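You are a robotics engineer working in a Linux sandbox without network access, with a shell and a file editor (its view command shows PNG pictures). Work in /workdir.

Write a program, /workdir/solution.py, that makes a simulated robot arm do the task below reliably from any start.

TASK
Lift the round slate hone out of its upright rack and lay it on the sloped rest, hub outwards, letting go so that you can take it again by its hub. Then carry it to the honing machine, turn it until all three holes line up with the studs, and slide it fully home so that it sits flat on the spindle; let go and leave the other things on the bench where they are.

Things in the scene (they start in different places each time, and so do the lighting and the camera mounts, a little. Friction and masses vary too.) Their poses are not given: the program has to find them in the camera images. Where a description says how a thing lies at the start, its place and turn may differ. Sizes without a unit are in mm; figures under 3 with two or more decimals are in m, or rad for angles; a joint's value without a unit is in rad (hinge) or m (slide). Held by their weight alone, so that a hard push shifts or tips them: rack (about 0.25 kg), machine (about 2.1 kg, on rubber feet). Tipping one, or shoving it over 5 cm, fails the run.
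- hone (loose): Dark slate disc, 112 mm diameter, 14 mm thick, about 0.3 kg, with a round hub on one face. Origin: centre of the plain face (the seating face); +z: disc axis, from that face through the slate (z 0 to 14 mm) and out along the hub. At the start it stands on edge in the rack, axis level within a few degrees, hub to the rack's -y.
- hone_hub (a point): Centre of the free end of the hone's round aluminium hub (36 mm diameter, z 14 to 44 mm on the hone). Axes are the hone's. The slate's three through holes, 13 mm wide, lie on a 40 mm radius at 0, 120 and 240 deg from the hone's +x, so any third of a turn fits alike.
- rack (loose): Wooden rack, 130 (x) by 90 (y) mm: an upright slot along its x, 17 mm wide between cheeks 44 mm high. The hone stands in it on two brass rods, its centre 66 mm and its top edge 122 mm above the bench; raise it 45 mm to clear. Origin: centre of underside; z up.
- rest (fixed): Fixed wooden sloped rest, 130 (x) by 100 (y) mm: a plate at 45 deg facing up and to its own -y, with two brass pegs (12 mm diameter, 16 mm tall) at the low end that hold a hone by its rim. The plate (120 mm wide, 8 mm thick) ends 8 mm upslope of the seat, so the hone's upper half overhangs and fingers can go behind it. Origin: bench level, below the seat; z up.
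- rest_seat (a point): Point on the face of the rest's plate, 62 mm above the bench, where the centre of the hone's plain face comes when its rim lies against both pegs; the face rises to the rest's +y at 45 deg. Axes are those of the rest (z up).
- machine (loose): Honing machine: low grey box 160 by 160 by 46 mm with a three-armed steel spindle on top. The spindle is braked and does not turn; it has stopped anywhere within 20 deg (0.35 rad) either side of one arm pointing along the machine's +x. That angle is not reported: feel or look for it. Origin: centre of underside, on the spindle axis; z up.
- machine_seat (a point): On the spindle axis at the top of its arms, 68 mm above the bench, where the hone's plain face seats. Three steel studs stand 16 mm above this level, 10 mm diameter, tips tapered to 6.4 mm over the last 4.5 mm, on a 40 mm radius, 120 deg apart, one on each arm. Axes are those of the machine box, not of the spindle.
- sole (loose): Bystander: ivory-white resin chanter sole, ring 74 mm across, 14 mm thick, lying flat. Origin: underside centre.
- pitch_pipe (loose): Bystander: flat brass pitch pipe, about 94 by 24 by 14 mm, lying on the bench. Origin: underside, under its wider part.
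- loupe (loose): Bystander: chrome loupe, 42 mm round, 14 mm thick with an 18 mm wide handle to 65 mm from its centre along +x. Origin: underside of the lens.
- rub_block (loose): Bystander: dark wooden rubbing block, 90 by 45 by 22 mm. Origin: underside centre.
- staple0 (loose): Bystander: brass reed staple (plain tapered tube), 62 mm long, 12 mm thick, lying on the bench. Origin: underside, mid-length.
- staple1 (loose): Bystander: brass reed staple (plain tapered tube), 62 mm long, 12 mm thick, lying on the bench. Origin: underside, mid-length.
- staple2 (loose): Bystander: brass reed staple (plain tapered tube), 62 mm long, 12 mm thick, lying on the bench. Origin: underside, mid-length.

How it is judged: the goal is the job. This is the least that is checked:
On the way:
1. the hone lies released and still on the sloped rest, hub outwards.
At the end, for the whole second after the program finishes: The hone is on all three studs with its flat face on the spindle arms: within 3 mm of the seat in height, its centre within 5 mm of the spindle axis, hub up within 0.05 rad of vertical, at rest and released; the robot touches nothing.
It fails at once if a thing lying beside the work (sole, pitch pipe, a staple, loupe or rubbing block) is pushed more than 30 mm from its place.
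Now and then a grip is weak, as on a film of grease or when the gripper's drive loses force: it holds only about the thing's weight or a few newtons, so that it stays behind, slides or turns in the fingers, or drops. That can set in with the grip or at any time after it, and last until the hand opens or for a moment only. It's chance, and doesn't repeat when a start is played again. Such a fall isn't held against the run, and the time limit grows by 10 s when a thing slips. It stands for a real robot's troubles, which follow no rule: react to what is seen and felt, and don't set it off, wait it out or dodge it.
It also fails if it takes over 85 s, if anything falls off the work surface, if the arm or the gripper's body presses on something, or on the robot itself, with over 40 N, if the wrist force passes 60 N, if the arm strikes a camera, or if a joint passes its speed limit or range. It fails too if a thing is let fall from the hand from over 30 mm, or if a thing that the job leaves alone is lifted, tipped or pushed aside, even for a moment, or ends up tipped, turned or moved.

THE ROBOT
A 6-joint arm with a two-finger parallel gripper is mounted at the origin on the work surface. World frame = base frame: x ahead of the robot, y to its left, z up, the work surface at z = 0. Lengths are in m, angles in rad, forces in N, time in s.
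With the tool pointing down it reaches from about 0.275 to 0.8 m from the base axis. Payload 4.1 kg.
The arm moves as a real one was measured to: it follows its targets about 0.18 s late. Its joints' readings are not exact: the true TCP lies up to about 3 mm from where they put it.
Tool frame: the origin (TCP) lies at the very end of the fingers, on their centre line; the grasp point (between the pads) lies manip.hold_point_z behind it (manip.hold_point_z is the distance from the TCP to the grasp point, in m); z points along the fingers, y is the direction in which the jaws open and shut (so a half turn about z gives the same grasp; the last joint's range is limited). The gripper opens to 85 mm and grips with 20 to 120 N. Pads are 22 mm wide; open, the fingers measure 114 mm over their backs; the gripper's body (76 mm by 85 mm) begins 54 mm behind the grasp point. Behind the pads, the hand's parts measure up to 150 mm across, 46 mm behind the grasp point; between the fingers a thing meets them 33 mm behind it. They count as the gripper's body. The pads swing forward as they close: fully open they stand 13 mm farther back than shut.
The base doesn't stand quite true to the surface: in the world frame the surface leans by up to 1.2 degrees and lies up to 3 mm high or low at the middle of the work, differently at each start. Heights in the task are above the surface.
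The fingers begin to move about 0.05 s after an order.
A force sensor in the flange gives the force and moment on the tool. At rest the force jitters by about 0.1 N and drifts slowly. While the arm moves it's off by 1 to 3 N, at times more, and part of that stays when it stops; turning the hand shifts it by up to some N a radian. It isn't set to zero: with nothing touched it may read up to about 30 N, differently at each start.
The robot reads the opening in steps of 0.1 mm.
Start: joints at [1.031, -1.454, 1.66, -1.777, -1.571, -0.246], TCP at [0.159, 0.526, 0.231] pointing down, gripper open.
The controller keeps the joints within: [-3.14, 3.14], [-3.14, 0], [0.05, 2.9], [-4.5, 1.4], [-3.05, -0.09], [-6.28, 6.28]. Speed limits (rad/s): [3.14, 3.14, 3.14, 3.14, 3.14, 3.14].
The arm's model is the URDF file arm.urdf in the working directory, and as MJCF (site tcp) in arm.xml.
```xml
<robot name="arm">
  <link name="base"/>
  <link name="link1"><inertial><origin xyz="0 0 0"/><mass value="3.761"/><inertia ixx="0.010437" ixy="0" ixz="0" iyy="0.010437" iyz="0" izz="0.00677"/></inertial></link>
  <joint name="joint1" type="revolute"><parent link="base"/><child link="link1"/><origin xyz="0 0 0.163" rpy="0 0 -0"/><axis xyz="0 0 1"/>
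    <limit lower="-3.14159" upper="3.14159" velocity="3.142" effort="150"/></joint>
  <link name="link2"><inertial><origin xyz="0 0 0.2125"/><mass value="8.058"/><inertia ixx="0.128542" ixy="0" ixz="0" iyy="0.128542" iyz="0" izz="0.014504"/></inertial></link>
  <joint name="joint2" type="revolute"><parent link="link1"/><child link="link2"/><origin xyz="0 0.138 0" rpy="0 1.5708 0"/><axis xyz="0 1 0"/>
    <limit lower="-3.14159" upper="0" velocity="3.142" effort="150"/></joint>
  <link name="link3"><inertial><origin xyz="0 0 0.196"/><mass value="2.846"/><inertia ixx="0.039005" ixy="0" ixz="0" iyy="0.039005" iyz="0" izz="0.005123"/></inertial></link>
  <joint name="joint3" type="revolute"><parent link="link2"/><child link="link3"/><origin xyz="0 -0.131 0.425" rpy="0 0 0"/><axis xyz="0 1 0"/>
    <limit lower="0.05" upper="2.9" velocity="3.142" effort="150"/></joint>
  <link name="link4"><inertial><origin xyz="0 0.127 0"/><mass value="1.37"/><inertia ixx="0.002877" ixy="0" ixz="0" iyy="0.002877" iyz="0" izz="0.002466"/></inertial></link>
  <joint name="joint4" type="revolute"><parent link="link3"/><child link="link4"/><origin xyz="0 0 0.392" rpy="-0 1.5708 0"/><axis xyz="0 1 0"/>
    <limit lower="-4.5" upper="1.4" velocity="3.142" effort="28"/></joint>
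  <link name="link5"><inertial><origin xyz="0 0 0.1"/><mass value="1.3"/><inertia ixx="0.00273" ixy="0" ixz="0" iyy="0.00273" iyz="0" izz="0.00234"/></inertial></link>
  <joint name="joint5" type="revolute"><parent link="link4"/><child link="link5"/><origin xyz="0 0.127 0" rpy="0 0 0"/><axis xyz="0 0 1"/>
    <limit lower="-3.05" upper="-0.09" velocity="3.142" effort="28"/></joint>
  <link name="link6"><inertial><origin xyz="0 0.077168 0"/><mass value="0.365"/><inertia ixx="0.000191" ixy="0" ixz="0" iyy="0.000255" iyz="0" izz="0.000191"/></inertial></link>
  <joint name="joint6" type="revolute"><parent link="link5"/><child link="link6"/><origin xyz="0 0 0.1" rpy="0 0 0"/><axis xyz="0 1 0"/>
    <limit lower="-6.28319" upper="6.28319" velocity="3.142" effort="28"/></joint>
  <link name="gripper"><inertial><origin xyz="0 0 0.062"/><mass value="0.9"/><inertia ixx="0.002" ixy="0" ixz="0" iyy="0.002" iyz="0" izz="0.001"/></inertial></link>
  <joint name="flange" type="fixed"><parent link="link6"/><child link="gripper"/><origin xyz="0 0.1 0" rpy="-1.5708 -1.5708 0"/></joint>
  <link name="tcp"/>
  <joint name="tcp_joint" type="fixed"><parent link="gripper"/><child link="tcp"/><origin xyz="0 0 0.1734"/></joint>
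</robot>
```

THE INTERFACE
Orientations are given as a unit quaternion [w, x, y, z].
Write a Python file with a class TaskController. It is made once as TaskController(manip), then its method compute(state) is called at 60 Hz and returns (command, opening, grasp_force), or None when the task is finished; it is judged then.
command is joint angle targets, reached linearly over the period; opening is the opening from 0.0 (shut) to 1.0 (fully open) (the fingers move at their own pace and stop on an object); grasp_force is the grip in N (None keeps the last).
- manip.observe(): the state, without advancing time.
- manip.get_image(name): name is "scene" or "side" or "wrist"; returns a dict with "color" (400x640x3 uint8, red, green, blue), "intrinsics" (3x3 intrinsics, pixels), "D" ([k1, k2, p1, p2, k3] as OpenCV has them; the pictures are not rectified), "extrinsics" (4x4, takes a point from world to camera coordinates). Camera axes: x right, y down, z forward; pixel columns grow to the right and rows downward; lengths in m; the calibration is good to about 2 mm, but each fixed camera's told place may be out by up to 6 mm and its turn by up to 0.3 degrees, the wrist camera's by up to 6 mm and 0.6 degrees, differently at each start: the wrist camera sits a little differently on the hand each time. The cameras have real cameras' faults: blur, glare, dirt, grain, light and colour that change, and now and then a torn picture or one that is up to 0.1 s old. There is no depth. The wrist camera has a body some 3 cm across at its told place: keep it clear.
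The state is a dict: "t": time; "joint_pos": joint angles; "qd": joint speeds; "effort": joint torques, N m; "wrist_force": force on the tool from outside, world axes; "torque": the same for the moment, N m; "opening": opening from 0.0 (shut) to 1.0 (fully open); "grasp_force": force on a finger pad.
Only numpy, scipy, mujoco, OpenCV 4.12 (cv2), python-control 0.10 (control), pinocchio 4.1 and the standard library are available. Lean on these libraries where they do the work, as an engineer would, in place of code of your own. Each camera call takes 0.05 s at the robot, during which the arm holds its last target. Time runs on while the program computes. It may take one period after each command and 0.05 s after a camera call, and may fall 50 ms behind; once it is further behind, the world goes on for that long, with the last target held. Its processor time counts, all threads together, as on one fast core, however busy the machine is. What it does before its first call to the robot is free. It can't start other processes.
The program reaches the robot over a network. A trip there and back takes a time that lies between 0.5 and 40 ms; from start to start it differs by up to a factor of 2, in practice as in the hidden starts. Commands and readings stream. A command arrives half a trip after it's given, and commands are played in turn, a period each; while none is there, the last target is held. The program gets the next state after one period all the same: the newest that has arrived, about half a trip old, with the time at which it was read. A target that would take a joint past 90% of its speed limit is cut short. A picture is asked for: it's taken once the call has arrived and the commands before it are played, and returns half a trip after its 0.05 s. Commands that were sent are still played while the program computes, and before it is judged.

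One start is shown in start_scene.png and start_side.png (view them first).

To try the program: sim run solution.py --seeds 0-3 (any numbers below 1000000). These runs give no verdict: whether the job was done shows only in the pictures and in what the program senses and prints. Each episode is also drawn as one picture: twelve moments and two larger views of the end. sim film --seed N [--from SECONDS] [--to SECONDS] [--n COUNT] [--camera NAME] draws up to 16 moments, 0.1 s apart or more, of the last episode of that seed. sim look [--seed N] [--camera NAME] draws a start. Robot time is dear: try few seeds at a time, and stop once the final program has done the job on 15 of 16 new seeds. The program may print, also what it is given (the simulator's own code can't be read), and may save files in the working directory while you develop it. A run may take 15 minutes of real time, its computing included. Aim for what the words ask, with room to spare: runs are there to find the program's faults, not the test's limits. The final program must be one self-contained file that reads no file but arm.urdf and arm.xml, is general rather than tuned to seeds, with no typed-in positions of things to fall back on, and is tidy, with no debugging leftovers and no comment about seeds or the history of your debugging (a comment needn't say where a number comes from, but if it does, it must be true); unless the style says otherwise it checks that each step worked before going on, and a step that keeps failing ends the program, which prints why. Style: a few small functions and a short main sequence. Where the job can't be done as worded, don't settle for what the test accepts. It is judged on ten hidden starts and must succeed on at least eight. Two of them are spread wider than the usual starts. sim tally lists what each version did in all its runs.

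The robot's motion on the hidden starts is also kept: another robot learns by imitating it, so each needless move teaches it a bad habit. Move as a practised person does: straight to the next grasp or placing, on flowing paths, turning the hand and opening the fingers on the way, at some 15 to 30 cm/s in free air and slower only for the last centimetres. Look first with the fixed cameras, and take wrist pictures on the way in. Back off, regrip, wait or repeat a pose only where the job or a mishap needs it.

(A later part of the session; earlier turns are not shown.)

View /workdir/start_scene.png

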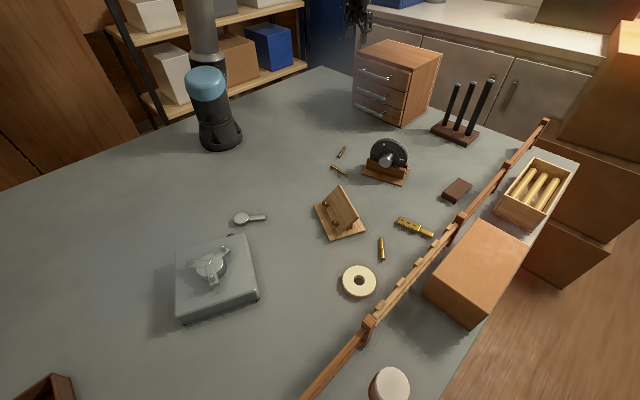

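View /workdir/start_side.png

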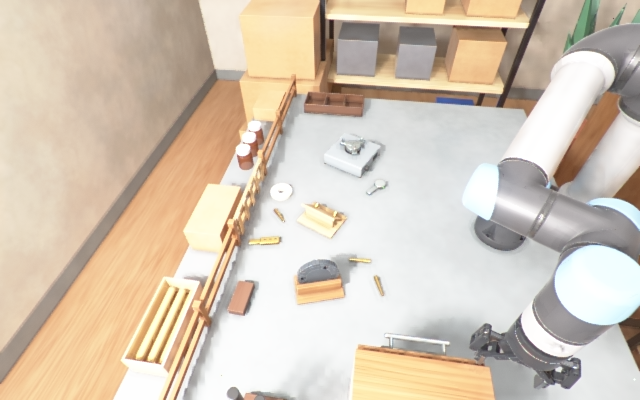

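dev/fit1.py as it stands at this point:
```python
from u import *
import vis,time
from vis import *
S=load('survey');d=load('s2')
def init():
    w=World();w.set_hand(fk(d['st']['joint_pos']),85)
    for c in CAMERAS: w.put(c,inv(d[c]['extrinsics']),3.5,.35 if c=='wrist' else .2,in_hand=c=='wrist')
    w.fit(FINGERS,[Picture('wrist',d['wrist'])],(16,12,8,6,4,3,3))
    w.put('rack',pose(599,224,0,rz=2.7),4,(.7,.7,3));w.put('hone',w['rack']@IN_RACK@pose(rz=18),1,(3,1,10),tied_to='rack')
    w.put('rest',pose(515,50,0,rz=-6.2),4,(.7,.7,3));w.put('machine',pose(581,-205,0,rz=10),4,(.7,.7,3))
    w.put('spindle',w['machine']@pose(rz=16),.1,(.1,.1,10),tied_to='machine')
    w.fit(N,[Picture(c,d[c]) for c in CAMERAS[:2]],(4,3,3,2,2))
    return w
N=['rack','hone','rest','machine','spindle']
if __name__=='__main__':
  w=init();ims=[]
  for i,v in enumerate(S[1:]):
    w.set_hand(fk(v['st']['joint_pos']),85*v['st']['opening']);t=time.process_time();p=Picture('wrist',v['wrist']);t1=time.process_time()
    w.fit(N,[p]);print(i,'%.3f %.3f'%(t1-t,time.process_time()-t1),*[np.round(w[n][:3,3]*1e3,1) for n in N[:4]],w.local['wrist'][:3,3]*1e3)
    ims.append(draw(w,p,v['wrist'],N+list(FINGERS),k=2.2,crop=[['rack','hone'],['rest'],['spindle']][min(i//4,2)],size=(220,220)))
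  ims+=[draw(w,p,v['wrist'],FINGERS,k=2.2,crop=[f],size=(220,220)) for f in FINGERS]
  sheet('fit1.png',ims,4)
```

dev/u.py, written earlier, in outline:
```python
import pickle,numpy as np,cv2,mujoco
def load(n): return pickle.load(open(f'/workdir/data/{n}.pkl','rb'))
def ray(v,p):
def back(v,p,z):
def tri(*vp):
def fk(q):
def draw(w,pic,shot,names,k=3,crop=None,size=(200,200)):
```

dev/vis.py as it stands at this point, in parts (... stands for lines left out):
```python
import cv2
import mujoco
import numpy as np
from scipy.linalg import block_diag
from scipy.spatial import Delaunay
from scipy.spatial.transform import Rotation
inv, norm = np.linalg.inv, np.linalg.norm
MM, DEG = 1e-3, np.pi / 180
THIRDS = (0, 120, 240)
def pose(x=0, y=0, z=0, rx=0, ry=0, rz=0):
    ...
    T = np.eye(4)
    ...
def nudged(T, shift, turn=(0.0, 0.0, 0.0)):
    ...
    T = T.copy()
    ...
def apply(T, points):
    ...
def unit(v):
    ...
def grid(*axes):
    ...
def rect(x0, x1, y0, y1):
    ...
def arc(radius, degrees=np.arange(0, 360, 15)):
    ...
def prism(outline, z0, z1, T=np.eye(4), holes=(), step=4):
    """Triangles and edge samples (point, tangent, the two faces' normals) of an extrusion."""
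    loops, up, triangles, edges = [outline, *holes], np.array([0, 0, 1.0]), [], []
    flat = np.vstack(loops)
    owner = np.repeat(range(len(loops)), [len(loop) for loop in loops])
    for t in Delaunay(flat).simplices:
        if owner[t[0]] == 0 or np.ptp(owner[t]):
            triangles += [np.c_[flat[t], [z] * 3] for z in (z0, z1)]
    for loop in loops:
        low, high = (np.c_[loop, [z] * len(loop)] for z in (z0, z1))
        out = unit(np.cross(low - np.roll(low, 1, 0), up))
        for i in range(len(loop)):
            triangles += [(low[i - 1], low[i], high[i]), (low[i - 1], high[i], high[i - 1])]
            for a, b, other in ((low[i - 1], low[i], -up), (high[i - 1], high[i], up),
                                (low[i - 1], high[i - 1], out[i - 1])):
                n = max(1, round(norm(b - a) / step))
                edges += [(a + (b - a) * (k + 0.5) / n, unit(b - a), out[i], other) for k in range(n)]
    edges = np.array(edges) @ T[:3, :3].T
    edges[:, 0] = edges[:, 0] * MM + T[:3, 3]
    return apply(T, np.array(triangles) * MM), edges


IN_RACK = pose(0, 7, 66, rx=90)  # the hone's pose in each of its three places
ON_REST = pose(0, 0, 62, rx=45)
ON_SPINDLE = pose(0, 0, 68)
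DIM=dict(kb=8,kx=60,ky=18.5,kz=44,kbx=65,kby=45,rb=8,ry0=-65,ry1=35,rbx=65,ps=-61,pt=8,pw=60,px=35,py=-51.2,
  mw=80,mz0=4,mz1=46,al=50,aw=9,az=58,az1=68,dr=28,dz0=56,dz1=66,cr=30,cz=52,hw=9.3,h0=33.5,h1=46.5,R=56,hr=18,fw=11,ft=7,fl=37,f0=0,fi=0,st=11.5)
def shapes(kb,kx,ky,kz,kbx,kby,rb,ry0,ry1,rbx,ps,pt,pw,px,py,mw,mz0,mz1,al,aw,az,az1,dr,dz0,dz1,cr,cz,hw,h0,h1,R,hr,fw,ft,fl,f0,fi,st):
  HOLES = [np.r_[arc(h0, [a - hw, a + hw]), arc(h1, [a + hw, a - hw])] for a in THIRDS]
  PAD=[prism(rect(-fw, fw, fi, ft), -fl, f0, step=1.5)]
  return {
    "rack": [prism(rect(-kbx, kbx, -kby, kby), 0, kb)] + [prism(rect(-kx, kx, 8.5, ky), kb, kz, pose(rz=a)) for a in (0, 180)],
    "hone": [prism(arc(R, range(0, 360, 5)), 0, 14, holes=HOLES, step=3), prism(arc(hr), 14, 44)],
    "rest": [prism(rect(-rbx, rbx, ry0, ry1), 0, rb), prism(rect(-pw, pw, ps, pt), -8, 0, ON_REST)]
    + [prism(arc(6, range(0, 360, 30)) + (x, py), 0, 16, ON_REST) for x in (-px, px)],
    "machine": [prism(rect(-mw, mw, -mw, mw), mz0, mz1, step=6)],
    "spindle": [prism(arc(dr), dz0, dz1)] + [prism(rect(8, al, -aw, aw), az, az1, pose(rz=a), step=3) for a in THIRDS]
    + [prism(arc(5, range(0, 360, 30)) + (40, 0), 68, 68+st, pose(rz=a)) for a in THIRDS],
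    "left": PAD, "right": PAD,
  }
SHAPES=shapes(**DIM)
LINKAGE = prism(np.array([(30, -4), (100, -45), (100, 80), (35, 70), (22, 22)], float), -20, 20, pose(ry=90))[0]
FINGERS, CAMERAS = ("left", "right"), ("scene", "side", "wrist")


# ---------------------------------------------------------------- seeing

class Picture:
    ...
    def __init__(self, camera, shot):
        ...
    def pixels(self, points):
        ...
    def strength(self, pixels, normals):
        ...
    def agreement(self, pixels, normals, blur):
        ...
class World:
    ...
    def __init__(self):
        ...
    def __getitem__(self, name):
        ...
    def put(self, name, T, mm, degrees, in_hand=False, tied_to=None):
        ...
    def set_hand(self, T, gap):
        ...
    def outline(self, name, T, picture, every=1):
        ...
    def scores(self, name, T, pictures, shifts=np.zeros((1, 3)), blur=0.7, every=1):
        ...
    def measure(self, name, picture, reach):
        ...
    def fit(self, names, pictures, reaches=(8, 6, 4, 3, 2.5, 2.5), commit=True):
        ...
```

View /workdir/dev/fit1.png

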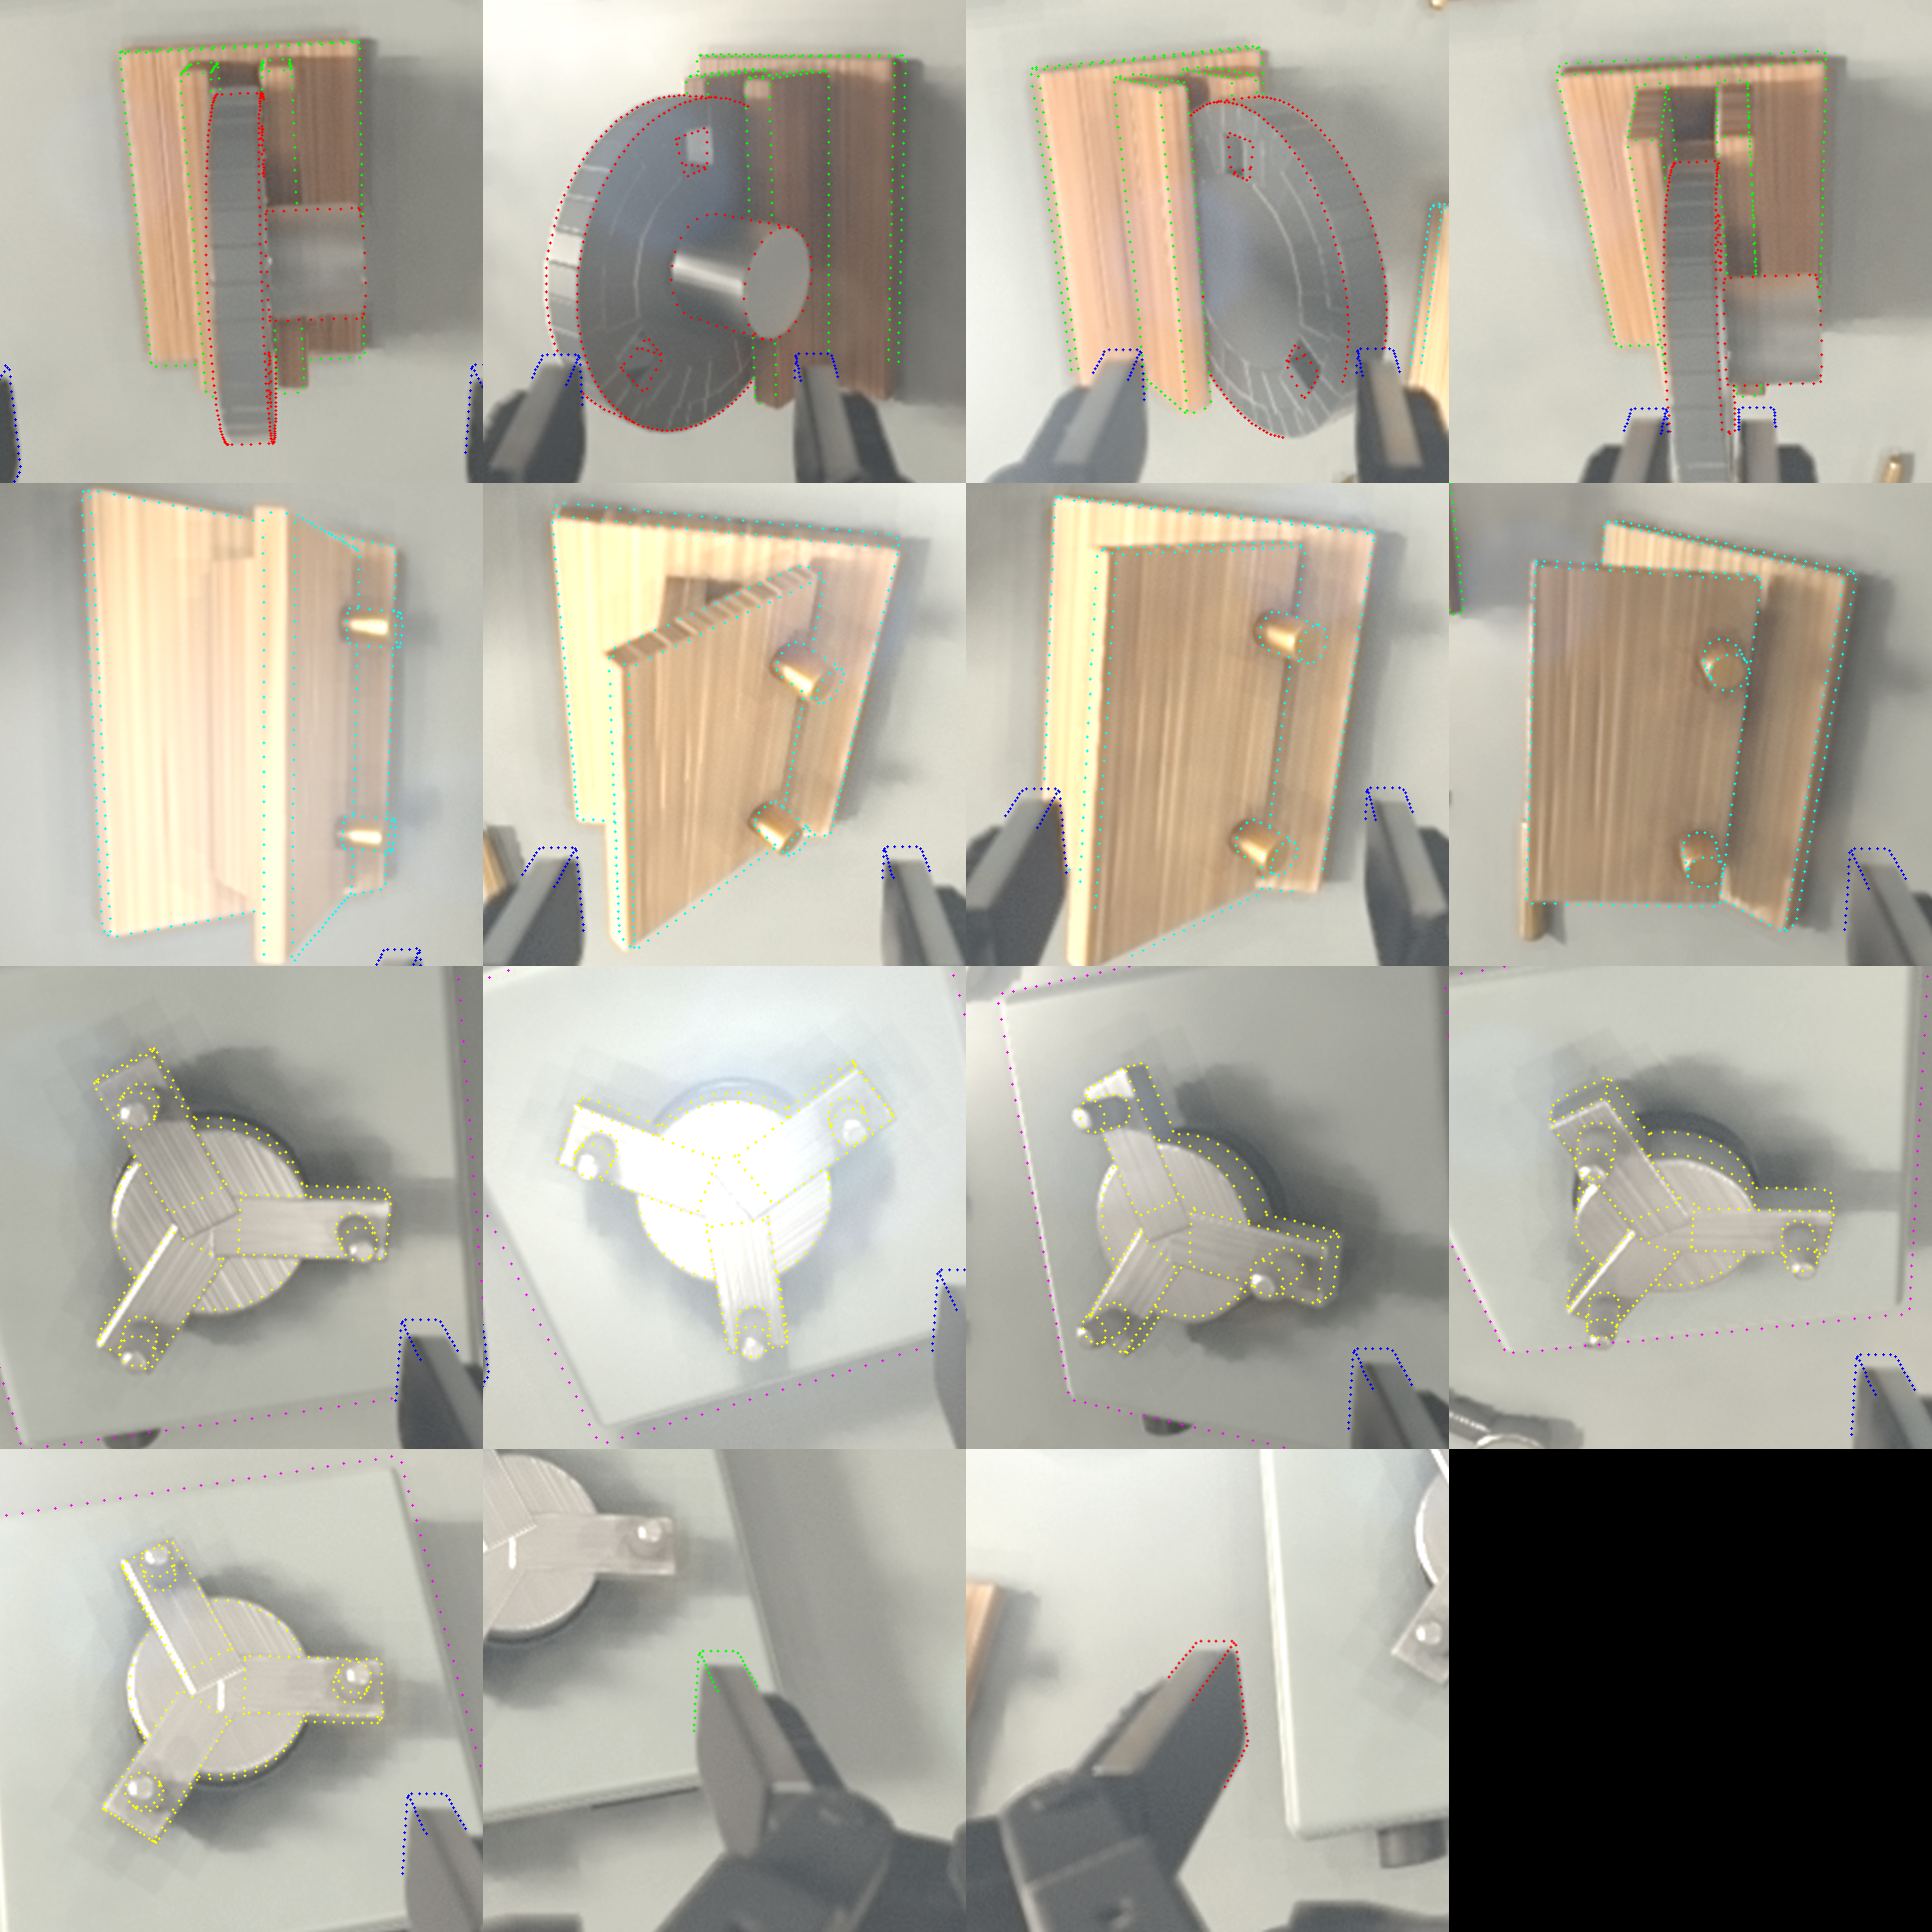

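```bash
cd /workdir/dev; sed -i 's/\[(30, -4), (100, -45), (100, 80), (35, 70), (22, 22)\]/[(45, -3), (100, -45), (100, 80), (45, 70), (38, 18)]/' vis.py
cat > ba.py <<'E'
from fit1 import *
from scipy.spatial import cKDTree
w=init();V=[]
for v in S[1:]:
    H=fk(v['st']['joint_pos']);g=85*v['st']['opening'];w.set_hand(H,g);p=Picture('wrist',v['wrist']);w.fit(N,[p]);V.append([H,g,p,np.zeros(6)])
dim=dict(DIM);keys=list(dim);known='kz kbx kby rbx pt pw mw mz1 az1 R hr fw fi'.split()
E=lambda dm:{n:np.vstack([e for _,e in p]) for n,p in shapes(**dm).items()}
n0=len(w.cov);nk=len(keys);n=n0+nk+6*len(V)
c0=inv(fk(d['st']['joint_pos']))@inv(d['wrist']['extrinsics'])
for it,reach in enumerate([5,5,4,4,3,3,3,3,2.5,2.5,2,2,2,2,2,2]):
    vis.SHAPES=shapes(**dim);w2=World();w2.local,w2.in_hand=w.local,w.in_hand;w=w2
    e0=E(dim);de={m:np.zeros((len(e0[m]),nk,3)) for m in e0}
    for j,k in enumerate(keys):
      for eps in (1e-5,-1e-5):
        e1=E({**dim,k:dim[k]+eps})
        for m in e0:
            if e1[m].shape==e0[m].shape: de[m][:,j]=(e1[m]-e0[m])[:,0]/eps
    A=np.zeros((n,n));b=np.zeros(n);rs=[]
    for i,(H,g,p,x) in enumerate(V):
        w.set_hand(nudged(H,x[:3],x[3:]),g)
        for m in N+list(FINGERS):
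            J,e=w.measure(m,p,reach)
            if len(e)<10: continue
            pts=apply(inv(w[m])@w['wrist'],w.outline(m,w[m],p)[0]);idx=cKDTree(e0[m][:,0]).query(pts)[1]
            F=np.zeros((len(e),n));F[:,:n0]=J;sl=J[:,w.slot[m]][:,:3]
            F[:,n0:n0+nk]=np.einsum('ni,nki->nk',sl@w.local[m][:3,:3],de[m][idx])
            if m in FINGERS:F[:,w.slot[m]]=0
            else:F[:,n0+nk+6*i:][:,:6]=-np.c_[sl,np.cross(apply(w[m],pts)-w.hand[:3,3],sl)]
            A+=F.T@F;b+=F.T@e;rs.append(e)
    sg=np.r_[np.ones(n0)*.05,[.15 if k in known else 3 for k in keys],np.tile([5e-4]*3+[1.5e-3]*3,len(V))]
    x0=np.r_[np.zeros(n0),[dim[k]-DIM[k] for k in keys],np.concatenate([v[3] for v in V])]
    dx=np.linalg.solve(A+np.diag(sg**-2.),b-x0/sg**2)
    for m in w.names:w.local[m]=nudged(w.local[m],*dx[w.slot[m]].reshape(2,3))
    for j,k in enumerate(keys):dim[k]+=dx[n0+j]
    for i,v in enumerate(V):v[3]=v[3]+dx[n0+nk+6*i:][:6]
print(np.concatenate(rs).std(),{k:round(float(v),1) for k,v in dim.items()})
print((w.local['wrist']-c0)[:3,3]*1e3,Rotation.from_matrix(w.local['wrist'][:3,:3]@c0[:3,:3].T).as_rotvec()/DEG)
print(np.round([v[3]*1e3 for v in V],1))
for m in N:print(m,w[m][:3,3]*1e3,Rotation.from_matrix(w[m][:3,:3]).as_euler('xyz',degrees=True))
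ims=[]
for i,(H,g,p,x) in enumerate(V):
    w.set_hand(nudged(H,x[:3],x[3:]),g)
    if i in (1,3,4,5,7,8,10,11): ims.append(draw(w,p,S[i+1]['wrist'],N+list(FINGERS),k=2.2,crop=[['rack','hone'],['rest'],['spindle']][min(i//4,2)],size=(200,220)))
sheet('fit1.png',ims,4)
E
export OMP_NUM_THREADS=1 OPENBLAS_NUM_THREADS=1; python ba.py
```

View /workdir/dev/fit1.png

```text
0.19692012489905295 {'kb': 6.7, 'kx': 59.8, 'ky': 18.6, 'kz': 43.8, 'kbx': 65.0, 'kby': 44.9, 'rb': 9.5, 'ry0': -67.1, 'ry1': 32.3, 'rbx': 65.0, 'ps': -61.3, 'pt': 8.0, 'pw': 59.9, 'px': 35.1, 'py': -50.5, 'mw': 79.9, 'mz0': 7.6, 'mz1': 46.0, 'al': 50.1, 'aw': 9.2, 'az': 58.2, 'az1': 68.0, 'dr': 28.1, 'dz0': 54.2, 'dz1': 67.7, 'cr': 30.0, 'cz': 52.0, 'hw': 8.9, 'h0': 33.5, 'h1': 46.9, 'R': 56.0, 'hr': 17.9, 'fw': 11.3, 'ft': 6.5, 'fl': 37.1, 'f0': 0.1, 'fi': 0.1, 'st': 12.8}
[ 4.7391 -1.8945  0.0322] [ 0.1651 -0.0224  0.0605]
[[-0.2  0.3  0.2 -0.1  0.1  0.1]
 [-0.6  0.4 -0.3  0.8  1.1  0.4]
 [ 0.5 -0.4  0.6  0.  -1.4  0.8]
 [ 0.4  0.2  0.3 -0.5 -0.8 -0.2]
 [ 0.6  0.2  0.9 -0.4 -1.6  0.4]
 [ 0.2 -0.1 -0.2 -0.8 -0.3 -0.1]
 [-0.1  0.  -0.2  0.   0.2 -0.6]
 [-0.6  0.2 -0.3 -1.7  1.2  0.8]
 [ 0.2 -0.1  0.  -1.  -0.5  0.3]
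 [-0.7 -0.2 -0.2 -0.5  0.6 -0.4]
 [ 0.1 -0.2 -0.5 -0.   1.2  1.5]
 [ 0.4 -0.5 -0.3 -0.8 -0.4  0.2]
 [-0.3  0.1 -0.   0.3  0.1 -0.6]]
rack [602.5191 229.4486   2.292 ] [ 1.3151 -0.4149  2.4098]
hone [602.0749 234.3501  69.0433] [91.9538 -0.274   2.3236]
rest [518.7105  54.4436  -1.5688] [ 0.9017 -0.0428 -6.6473]
machine [ 581.4699 -210.5538   -7.9919] [ 0.7004 -0.491   9.0805]
spindle [ 581.7131 -210.6665   -4.9022] [ 0.4656 -0.5868 27.896 ]
```

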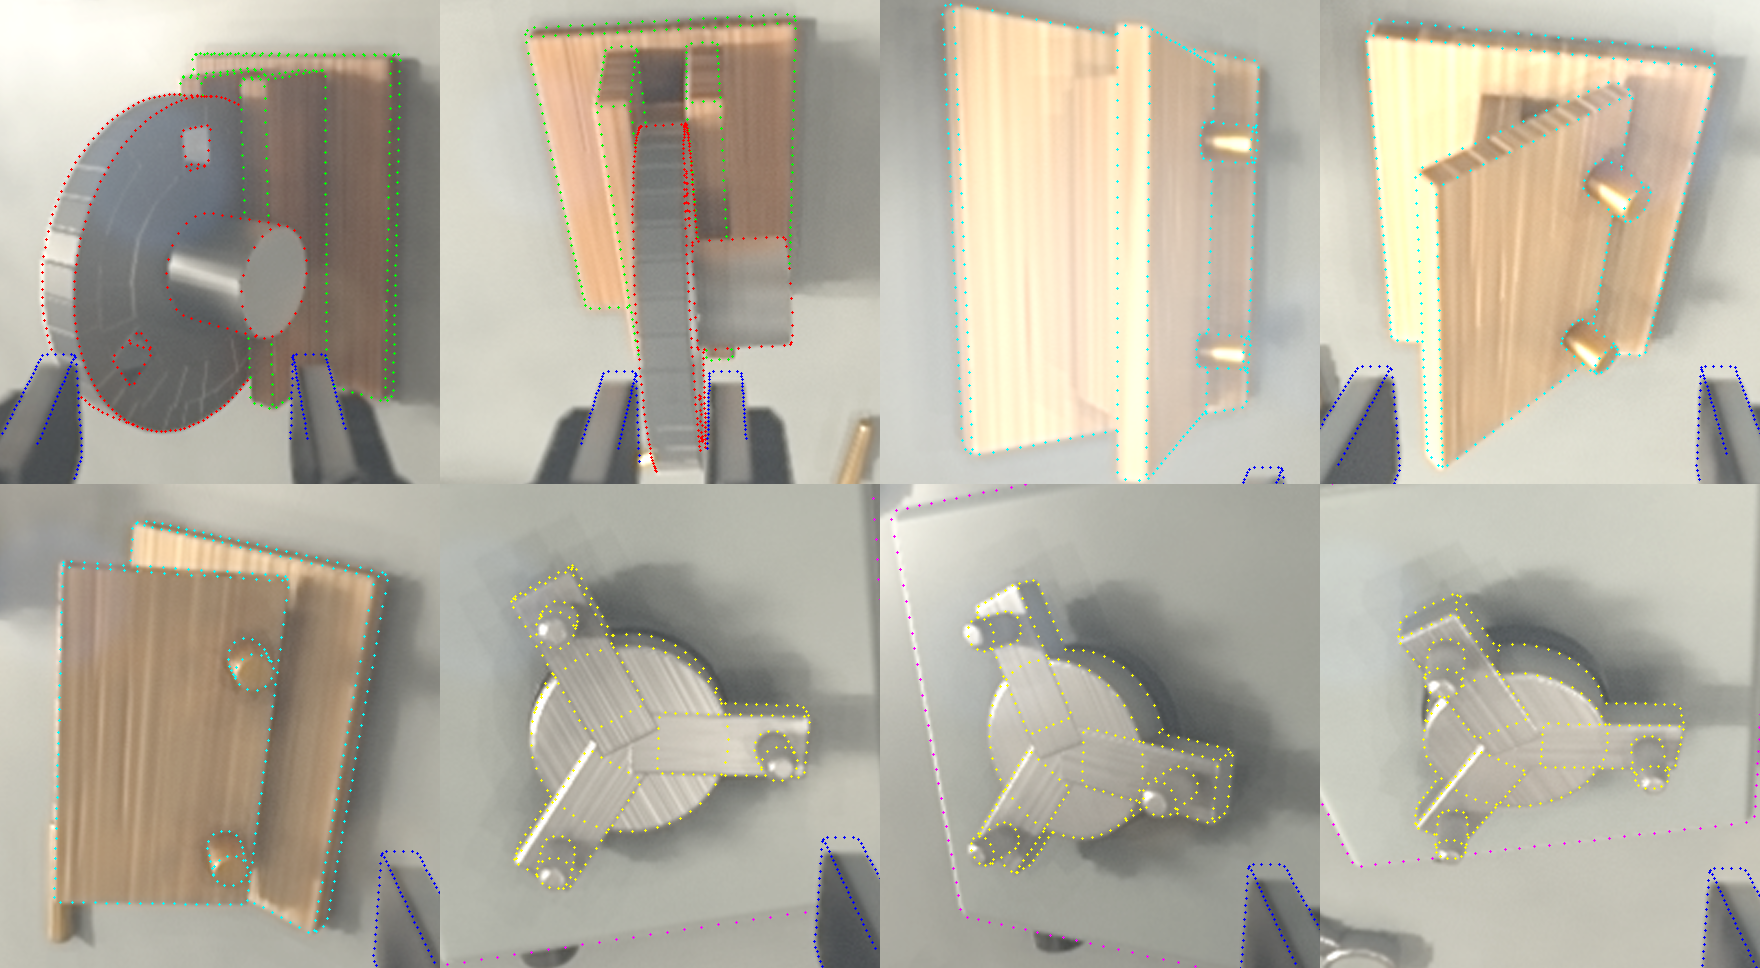

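```bash
cd /workdir/dev; export OMP_NUM_THREADS=1 OPENBLAS_NUM_THREADS=1
python - <<'E'
t=open('vis.py').read()
t=t.replace('[prism(arc(dr), dz0, dz1)]','[prism(arc(dr), dz0, dz1),prism(arc(cr),46,cz)]').replace('rect(8, al','rect(0, al').replace('kb=8','kb=7').replace('rb=8,ry0=-65,ry1=35','rb=9,ry0=-67,ry1=33').replace('mw=80,mz0=4,mz1=46','mw=79,mz0=5,mz1=44.5').replace('dz0=56,dz1=66,cr=30,cz=52','dz0=54,dz1=67.7,cr=30,cz=50').replace('ft=7','ft=6.5').replace('hw=9.3','hw=9')
open('vis.py','w').write(t)
E
python ba.py | grep -v '^ *\[\[\? *-\?0\.[0-9 ] '
cat > coarse.py <<'E'
from u import *
from vis import *
import time,sys
cv2.setNumThreads(1)
def search(w,parts,pictures,y0,y1,yaws):
    def score(T,shifts,blur,every):
        for n,rel in parts.items(): w.local[n]=T@rel
        return sum(w.scores(n,T@rel,pictures,shifts,blur,every) for n,rel in parts.items())/len(parts)
    def ranked(poses,span,step,blur,every):
        a=np.arange(-span,span+1,step)*MM;shifts=grid(a,a,[0]);out=[]
        for T in poses:
            s=score(T,shifts,blur,every);out.append((s.max(),nudged(T,shifts[s.argmax()])))
        return sorted(out,key=lambda f:-f[0])
    r=ranked([pose(x,y,rz=a) for x,y,a in grid([400,620],np.arange(y0+110,y1,220),yaws)],108,6,1.5,5)
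    r2=ranked([T@pose(rz=a) for _,T in r[:8] for a in (-4,0,4)],8,2,1.,2)
    far=lambda r:next((s for s,T in r if norm(T[:3,3]-r2[0][1][:3,3])>.02),0)
    print('  %s %.2f/%.2f %.2f/%.2f'%(list(parts)[0],r[0][0],far(r),r2[0][0],far(r2)),end='')
    return r2[0][1]
N=['rack','hone','rest','machine','spindle'];ims=[];cams=[]
for s in range(24):
    d=load(f's{s}');w=World();t=time.process_time();w.set_hand(fk(d['st']['joint_pos']),85)
    for c in CAMERAS: w.put(c,inv(d[c]['extrinsics']),3.5,.35 if c=='wrist' else .2,in_hand=c=='wrist')
    c0=w.local['wrist'];pw=Picture('wrist',d['wrist'])
    w.fit(FINGERS,[pw],(20,16,12,8,6,4,3,3));cams.append((w.local['wrist']-c0)[:3,3]*1e3)
    P=[Picture(c,d[c]) for c in CAMERAS[:2]];print(s,end='')
    w.put('rack',search(w,{'rack':np.eye(4),'hone':IN_RACK},P,40,480,range(-72,73,12)),5,(.7,.7,4));w.put('hone',w['rack']@IN_RACK,1,(2,1,10),tied_to='rack')
    w.put('rest',search(w,{'rest':np.eye(4)},P,-200,240,range(-72,73,12)),5,(.7,.7,4))
    w.put('machine',search(w,{'machine':np.eye(4)},P,-480,-40,range(-45,45,10)),5,(.7,.7,4))
    T=max((w['machine']@pose(rz=a) for a in range(0,120,4)),key=lambda T:w.scores('spindle',T,P[:1],grid(*[np.arange(-6,7,2)*MM]*2,[0])).max())
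    w.put('spindle',T,.7,(.1,.1,4),tied_to='machine')
    w.fit(N,P,(4,3,3,2,2))
    print(' t%.2f'%(time.process_time()-t),np.round([w.scores(n,w[n],P)[0] for n in N]+[w.scores(n,w[n],[pw])[0] for n in FINGERS],2),*['(%d %d %d)'%(*w[n][:2,3]*1e3,np.arctan2(w[n][1,0],w[n][0,0])/DEG) for n in ('rack','rest','machine')])
    ims+=[draw(w,P[0],d['scene'],N,k=2,crop=c,size=(z,100)) for c,z in ((['rack','hone'],65),(['rest'],65),(['machine'],105))]
    ims[-3:]=[np.hstack(ims[-3:])]
sheet('coarse.png',ims,4);print(np.round(cams,1).T,np.mean(cams,0),norm(cams,axis=1))
E
python coarse.py
```

View /workdir/dev/coarse.png

```text
0.19944854702660186 {'kb': 7.0, 'kx': 59.7, 'ky': 18.7, 'kz': 43.9, 'kbx': 65.0, 'kby': 45.0, 'rb': 9.5, 'ry0': -67.1, 'ry1': 32.3, 'rbx': 65.0, 'ps': -61.3, 'pt': 7.9, 'pw': 59.9, 'px': 35.1, 'py': -50.5, 'mw': 79.4, 'mz0': 5.6, 'mz1': 44.5, 'al': 50.0, 'aw': 9.2, 'az': 58.3, 'az1': 68.0, 'dr': 28.0, 'dz0': 54.3, 'dz1': 67.9, 'cr': 29.3, 'cz': 46.0, 'hw': 8.9, 'h0': 33.4, 'h1': 46.9, 'R': 56.0, 'hr': 17.9, 'fw': 11.3, 'ft': 6.4, 'fl': 36.7, 'f0': 0.3, 'fi': 0.1, 'st': 12.5}
[ 4.6212 -1.9453  0.3191] [ 0.1403 -0.013   0.0637]
rack [602.456  228.992    1.7015] [ 1.1541 -0.4893  2.5022]
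hone [602.0236 234.0633  68.7681] [91.9159 -0.2799  2.3092]
rest [518.7253  54.3024  -1.5866] [ 0.9047 -0.0655 -6.6405]
machine [ 581.6566 -210.3997   -5.7878] [ 0.4999 -0.3677  9.0727]
spindle [ 581.7035 -210.5051   -4.7674] [ 0.4423 -0.5707 27.8962]
0  rack 0.33/0.13 0.38/0.00  rest 0.41/0.27 0.50/0.42  machine 0.26/0.17 0.33/0.22 t2.13 [0.51 0.38 0.54 0.41 0.2  0.32 0.33] (508 172 -25) (558 -1 -11) (568 -391 -22)
1  rack 0.46/0.24 0.57/0.27  rest 0.47/0.21 0.62/0.30  machine 0.39/0.20 0.50/0.26 t2.53 [0.67 0.58 0.66 0.57 0.28 0.63 0.54] (467 389 10) (437 65 27) (644 -270 -3)
2  rack 0.42/0.19 0.48/0.26  rest 0.41/0.22 0.53/0.28  machine 0.42/0.21 0.49/0.27 t2.66 [0.67 0.54 0.61 0.58 0.23 0.56 0.56] (604 233 2) (520 58 -7) (585 -207 9)
3  rack 0.36/0.21 0.51/0.25  rest 0.51/0.33 0.61/0.45  machine 0.38/0.21 0.48/0.27 t2.21 [0.63 0.51 0.61 0.52 0.25 0.67 0.67] (533 177 -19) (615 47 9) (480 -166 31)
4  rack 0.31/0.15 0.42/0.17  rest 0.44/0.21 0.57/0.29  machine 0.31/0.19 0.41/0.21 t2.23 [0.56 0.43 0.62 0.48 0.25 0.67 0.66] (580 354 -19) (542 18 20) (525 -300 -9)
5  rack 0.33/0.15 0.40/0.15  rest 0.34/0.18 0.43/0.23  machine 0.26/0.13 0.33/0.17 t2.27 [0.56 0.44 0.5  0.38 0.09 0.15 0.41] (532 410 -2) (496 -19 -9) (617 -200 23)
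6  rack 0.34/0.14 0.45/0.00  rest 0.39/0.20 0.53/0.23  machine 0.24/0.17 0.32/0.19 t2.12 [0.57 0.47 0.59 0.34 0.19 0.54 0.69] (586 255 -8) (534 34 -7) (425 -348 19)
7  rack 0.31/0.16 0.41/0.00  rest 0.45/0.19 0.60/0.25  machine 0.35/0.16 0.42/0.19 t1.80 [0.6  0.4  0.63 0.49 0.29 0.41 0.69] (521 269 -28) (633 -16 13) (562 -261 3)
8  rack 0.32/0.20 0.40/0.18  rest 0.42/0.18 0.52/0.18  machine 0.34/0.24 0.45/0.29 t2.01 [0.62 0.44 0.63 0.51 0.26 0.36 0.69] (544 364 2) (508 -79 -27) (571 -405 -4)
9  rack 0.40/0.20 0.48/0.22  rest 0.45/0.18 0.54/0.20  machine 0.30/0.22 0.38/0.22 t1.87 [0.61 0.54 0.62 0.46 0.25 0.18 0.42] (608 331 0) (419 81 -2) (573 -360 19)
10  rack 0.40/0.28 0.48/0.30  rest 0.49/0.23 0.60/0.28  machine 0.30/0.20 0.39/0.20 t1.55 [0.62 0.49 0.64 0.42 0.26 0.58 0.71] (566 312 -2) (421 126 23) (561 -316 29)
11  rack 0.32/0.17 0.37/0.17  rest 0.45/0.20 0.57/0.23  machine 0.36/0.20 0.43/0.27 t2.01 [0.53 0.33 0.59 0.51 0.28 0.39 0.25] (399 348 2) (497 -94 3) (534 -345 19)
12  rack 0.36/0.18 0.41/0.22  rest 0.43/0.21 0.55/0.26  machine 0.44/0.26 0.51/0.33 t2.13 [0.54 0.41 0.6  0.6  0.25 0.65 0.47] (458 415 21) (571 27 8) (527 -229 -2)
13  rack 0.34/0.17 0.48/0.22  rest 0.47/0.21 0.62/0.27  machine 0.41/0.20 0.51/0.33 t2.33 [0.6  0.46 0.65 0.56 0.26 0.12 0.4 ] (574 343 -21) (546 22 27) (541 -303 -5)
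14  rack 0.31/0.20 0.40/0.21  rest 0.42/0.24 0.51/0.45  machine 0.23/0.12 0.31/0.18 t2.22 [0.53 0.38 0.56 0.35 0.1  0.59 0.5 ] (457 200 -8) (613 62 -24) (650 -191 1)
15  rack 0.43/0.23 0.54/0.00  rest 0.45/0.25 0.58/0.40  machine 0.32/0.29 0.38/0.27 t1.94 [0.68 0.57 0.67 0.45 0.18 0.59 0.59] (568 266 -3) (493 101 30) (516 -281 26)
16  rack 0.42/0.13 0.57/0.18  rest 0.37/0.20 0.50/0.23  machine 0.34/0.18 0.40/0.21 t1.73 [0.68 0.58 0.58 0.5  0.25 0.66 0.5 ] (612 341 5) (429 -36 -18) (500 -312 33)
17  rack 0.32/0.14 0.40/0.17  rest 0.42/0.22 0.52/0.37  machine 0.31/0.19 0.39/0.20 t1.73 [0.57 0.49 0.57 0.48 0.23 0.45 0.68] (651 209 -7) (569 -135 -20) (428 -310 -31)
18  rack 0.36/0.24 0.46/0.27  rest 0.49/0.21 0.59/0.24  machine 0.34/0.18 0.44/0.21 t1.66 [0.57 0.48 0.65 0.54 0.23 0.61 0.44] (495 261 -27) (635 94 36) (654 -218 -32)
19  rack 0.28/0.22 0.39/0.25  rest 0.49/0.20 0.55/0.18  machine 0.32/0.17 0.38/0.22 t2.16 [0.6  0.38 0.61 0.46 0.28 0.51 0.59] (535 315 -30) (425 77 -15) (450 -382 7)
20  rack 0.42/0.21 0.51/0.25  rest 0.48/0.33 0.60/0.55  machine 0.33/0.19 0.42/0.24 t1.63 [0.64 0.49 0.63 0.49 0.24 0.69 0.63] (463 226 3) (567 -27 -16) (446 -211 21)
21  rack 0.28/0.18 0.40/0.22  rest 0.41/0.25 0.51/0.38  machine 0.26/0.15 0.32/0.20 t1.62 [0.53 0.4  0.57 0.36 0.21 0.66 0.65] (610 184 -20) (663 45 13) (563 -202 13)
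22  rack 0.45/0.21 0.55/0.27  rest 0.44/0.20 0.58/0.00  machine 0.36/0.30 0.46/0.38 t1.58 [0.67 0.55 0.62 0.5  0.25 0.62 0.67] (525 333 32) (500 10 -26) (538 -270 20)
23  rack 0.38/0.23 0.52/0.26  rest 0.47/0.23 0.56/0.26  machine 0.36/0.23 0.43/0.27 t2.26 [0.64 0.53 0.6  0.48 0.23 0.61 0.7 ] (670 242 -7) (475 35 -8) (458 -312 -8)
[[ 1.4  1.7  3.8 -0.2 -0.9  0.9 -0.   0.3  1.4  4.4  3.9  2.7 -2.3  4.5  1.6 -1.2  2.7 -3.   2.4  1.1  0.  -1.6  2.2  1.3]
 [-2.7  2.7 -1.4 -1.1 -0.8  0.6 -3.6 -0.5  0.   0.5  1.3 -1.  -0.4  0.4 -2.4  4.   0.  -0.9 -1.4  2.  -1.3 -0.8 -2.5 -2.7]
 [ 2.7  3.7  0.1  4.5 -2.6 -7.3  5.5  2.9  2.1 -5.1 -1.3 -3.3  6.4 -2.1  2.   5.8  4.7  4.7  5.8  1.6  3.9  3.4 -0.4  5.6]] [ 1.1237 -0.5023  1.8005] [4.0943 4.8458 4.0748 4.6482 2.8745 7.3573 6.5759 2.9161 2.5121 6.7446 4.3474 4.3891 6.8283 5.0219 3.5199 7.1084 5.4239 5.6529 6.4555 2.7989 4.1096 3.8175
 3.3058 6.4006]
```

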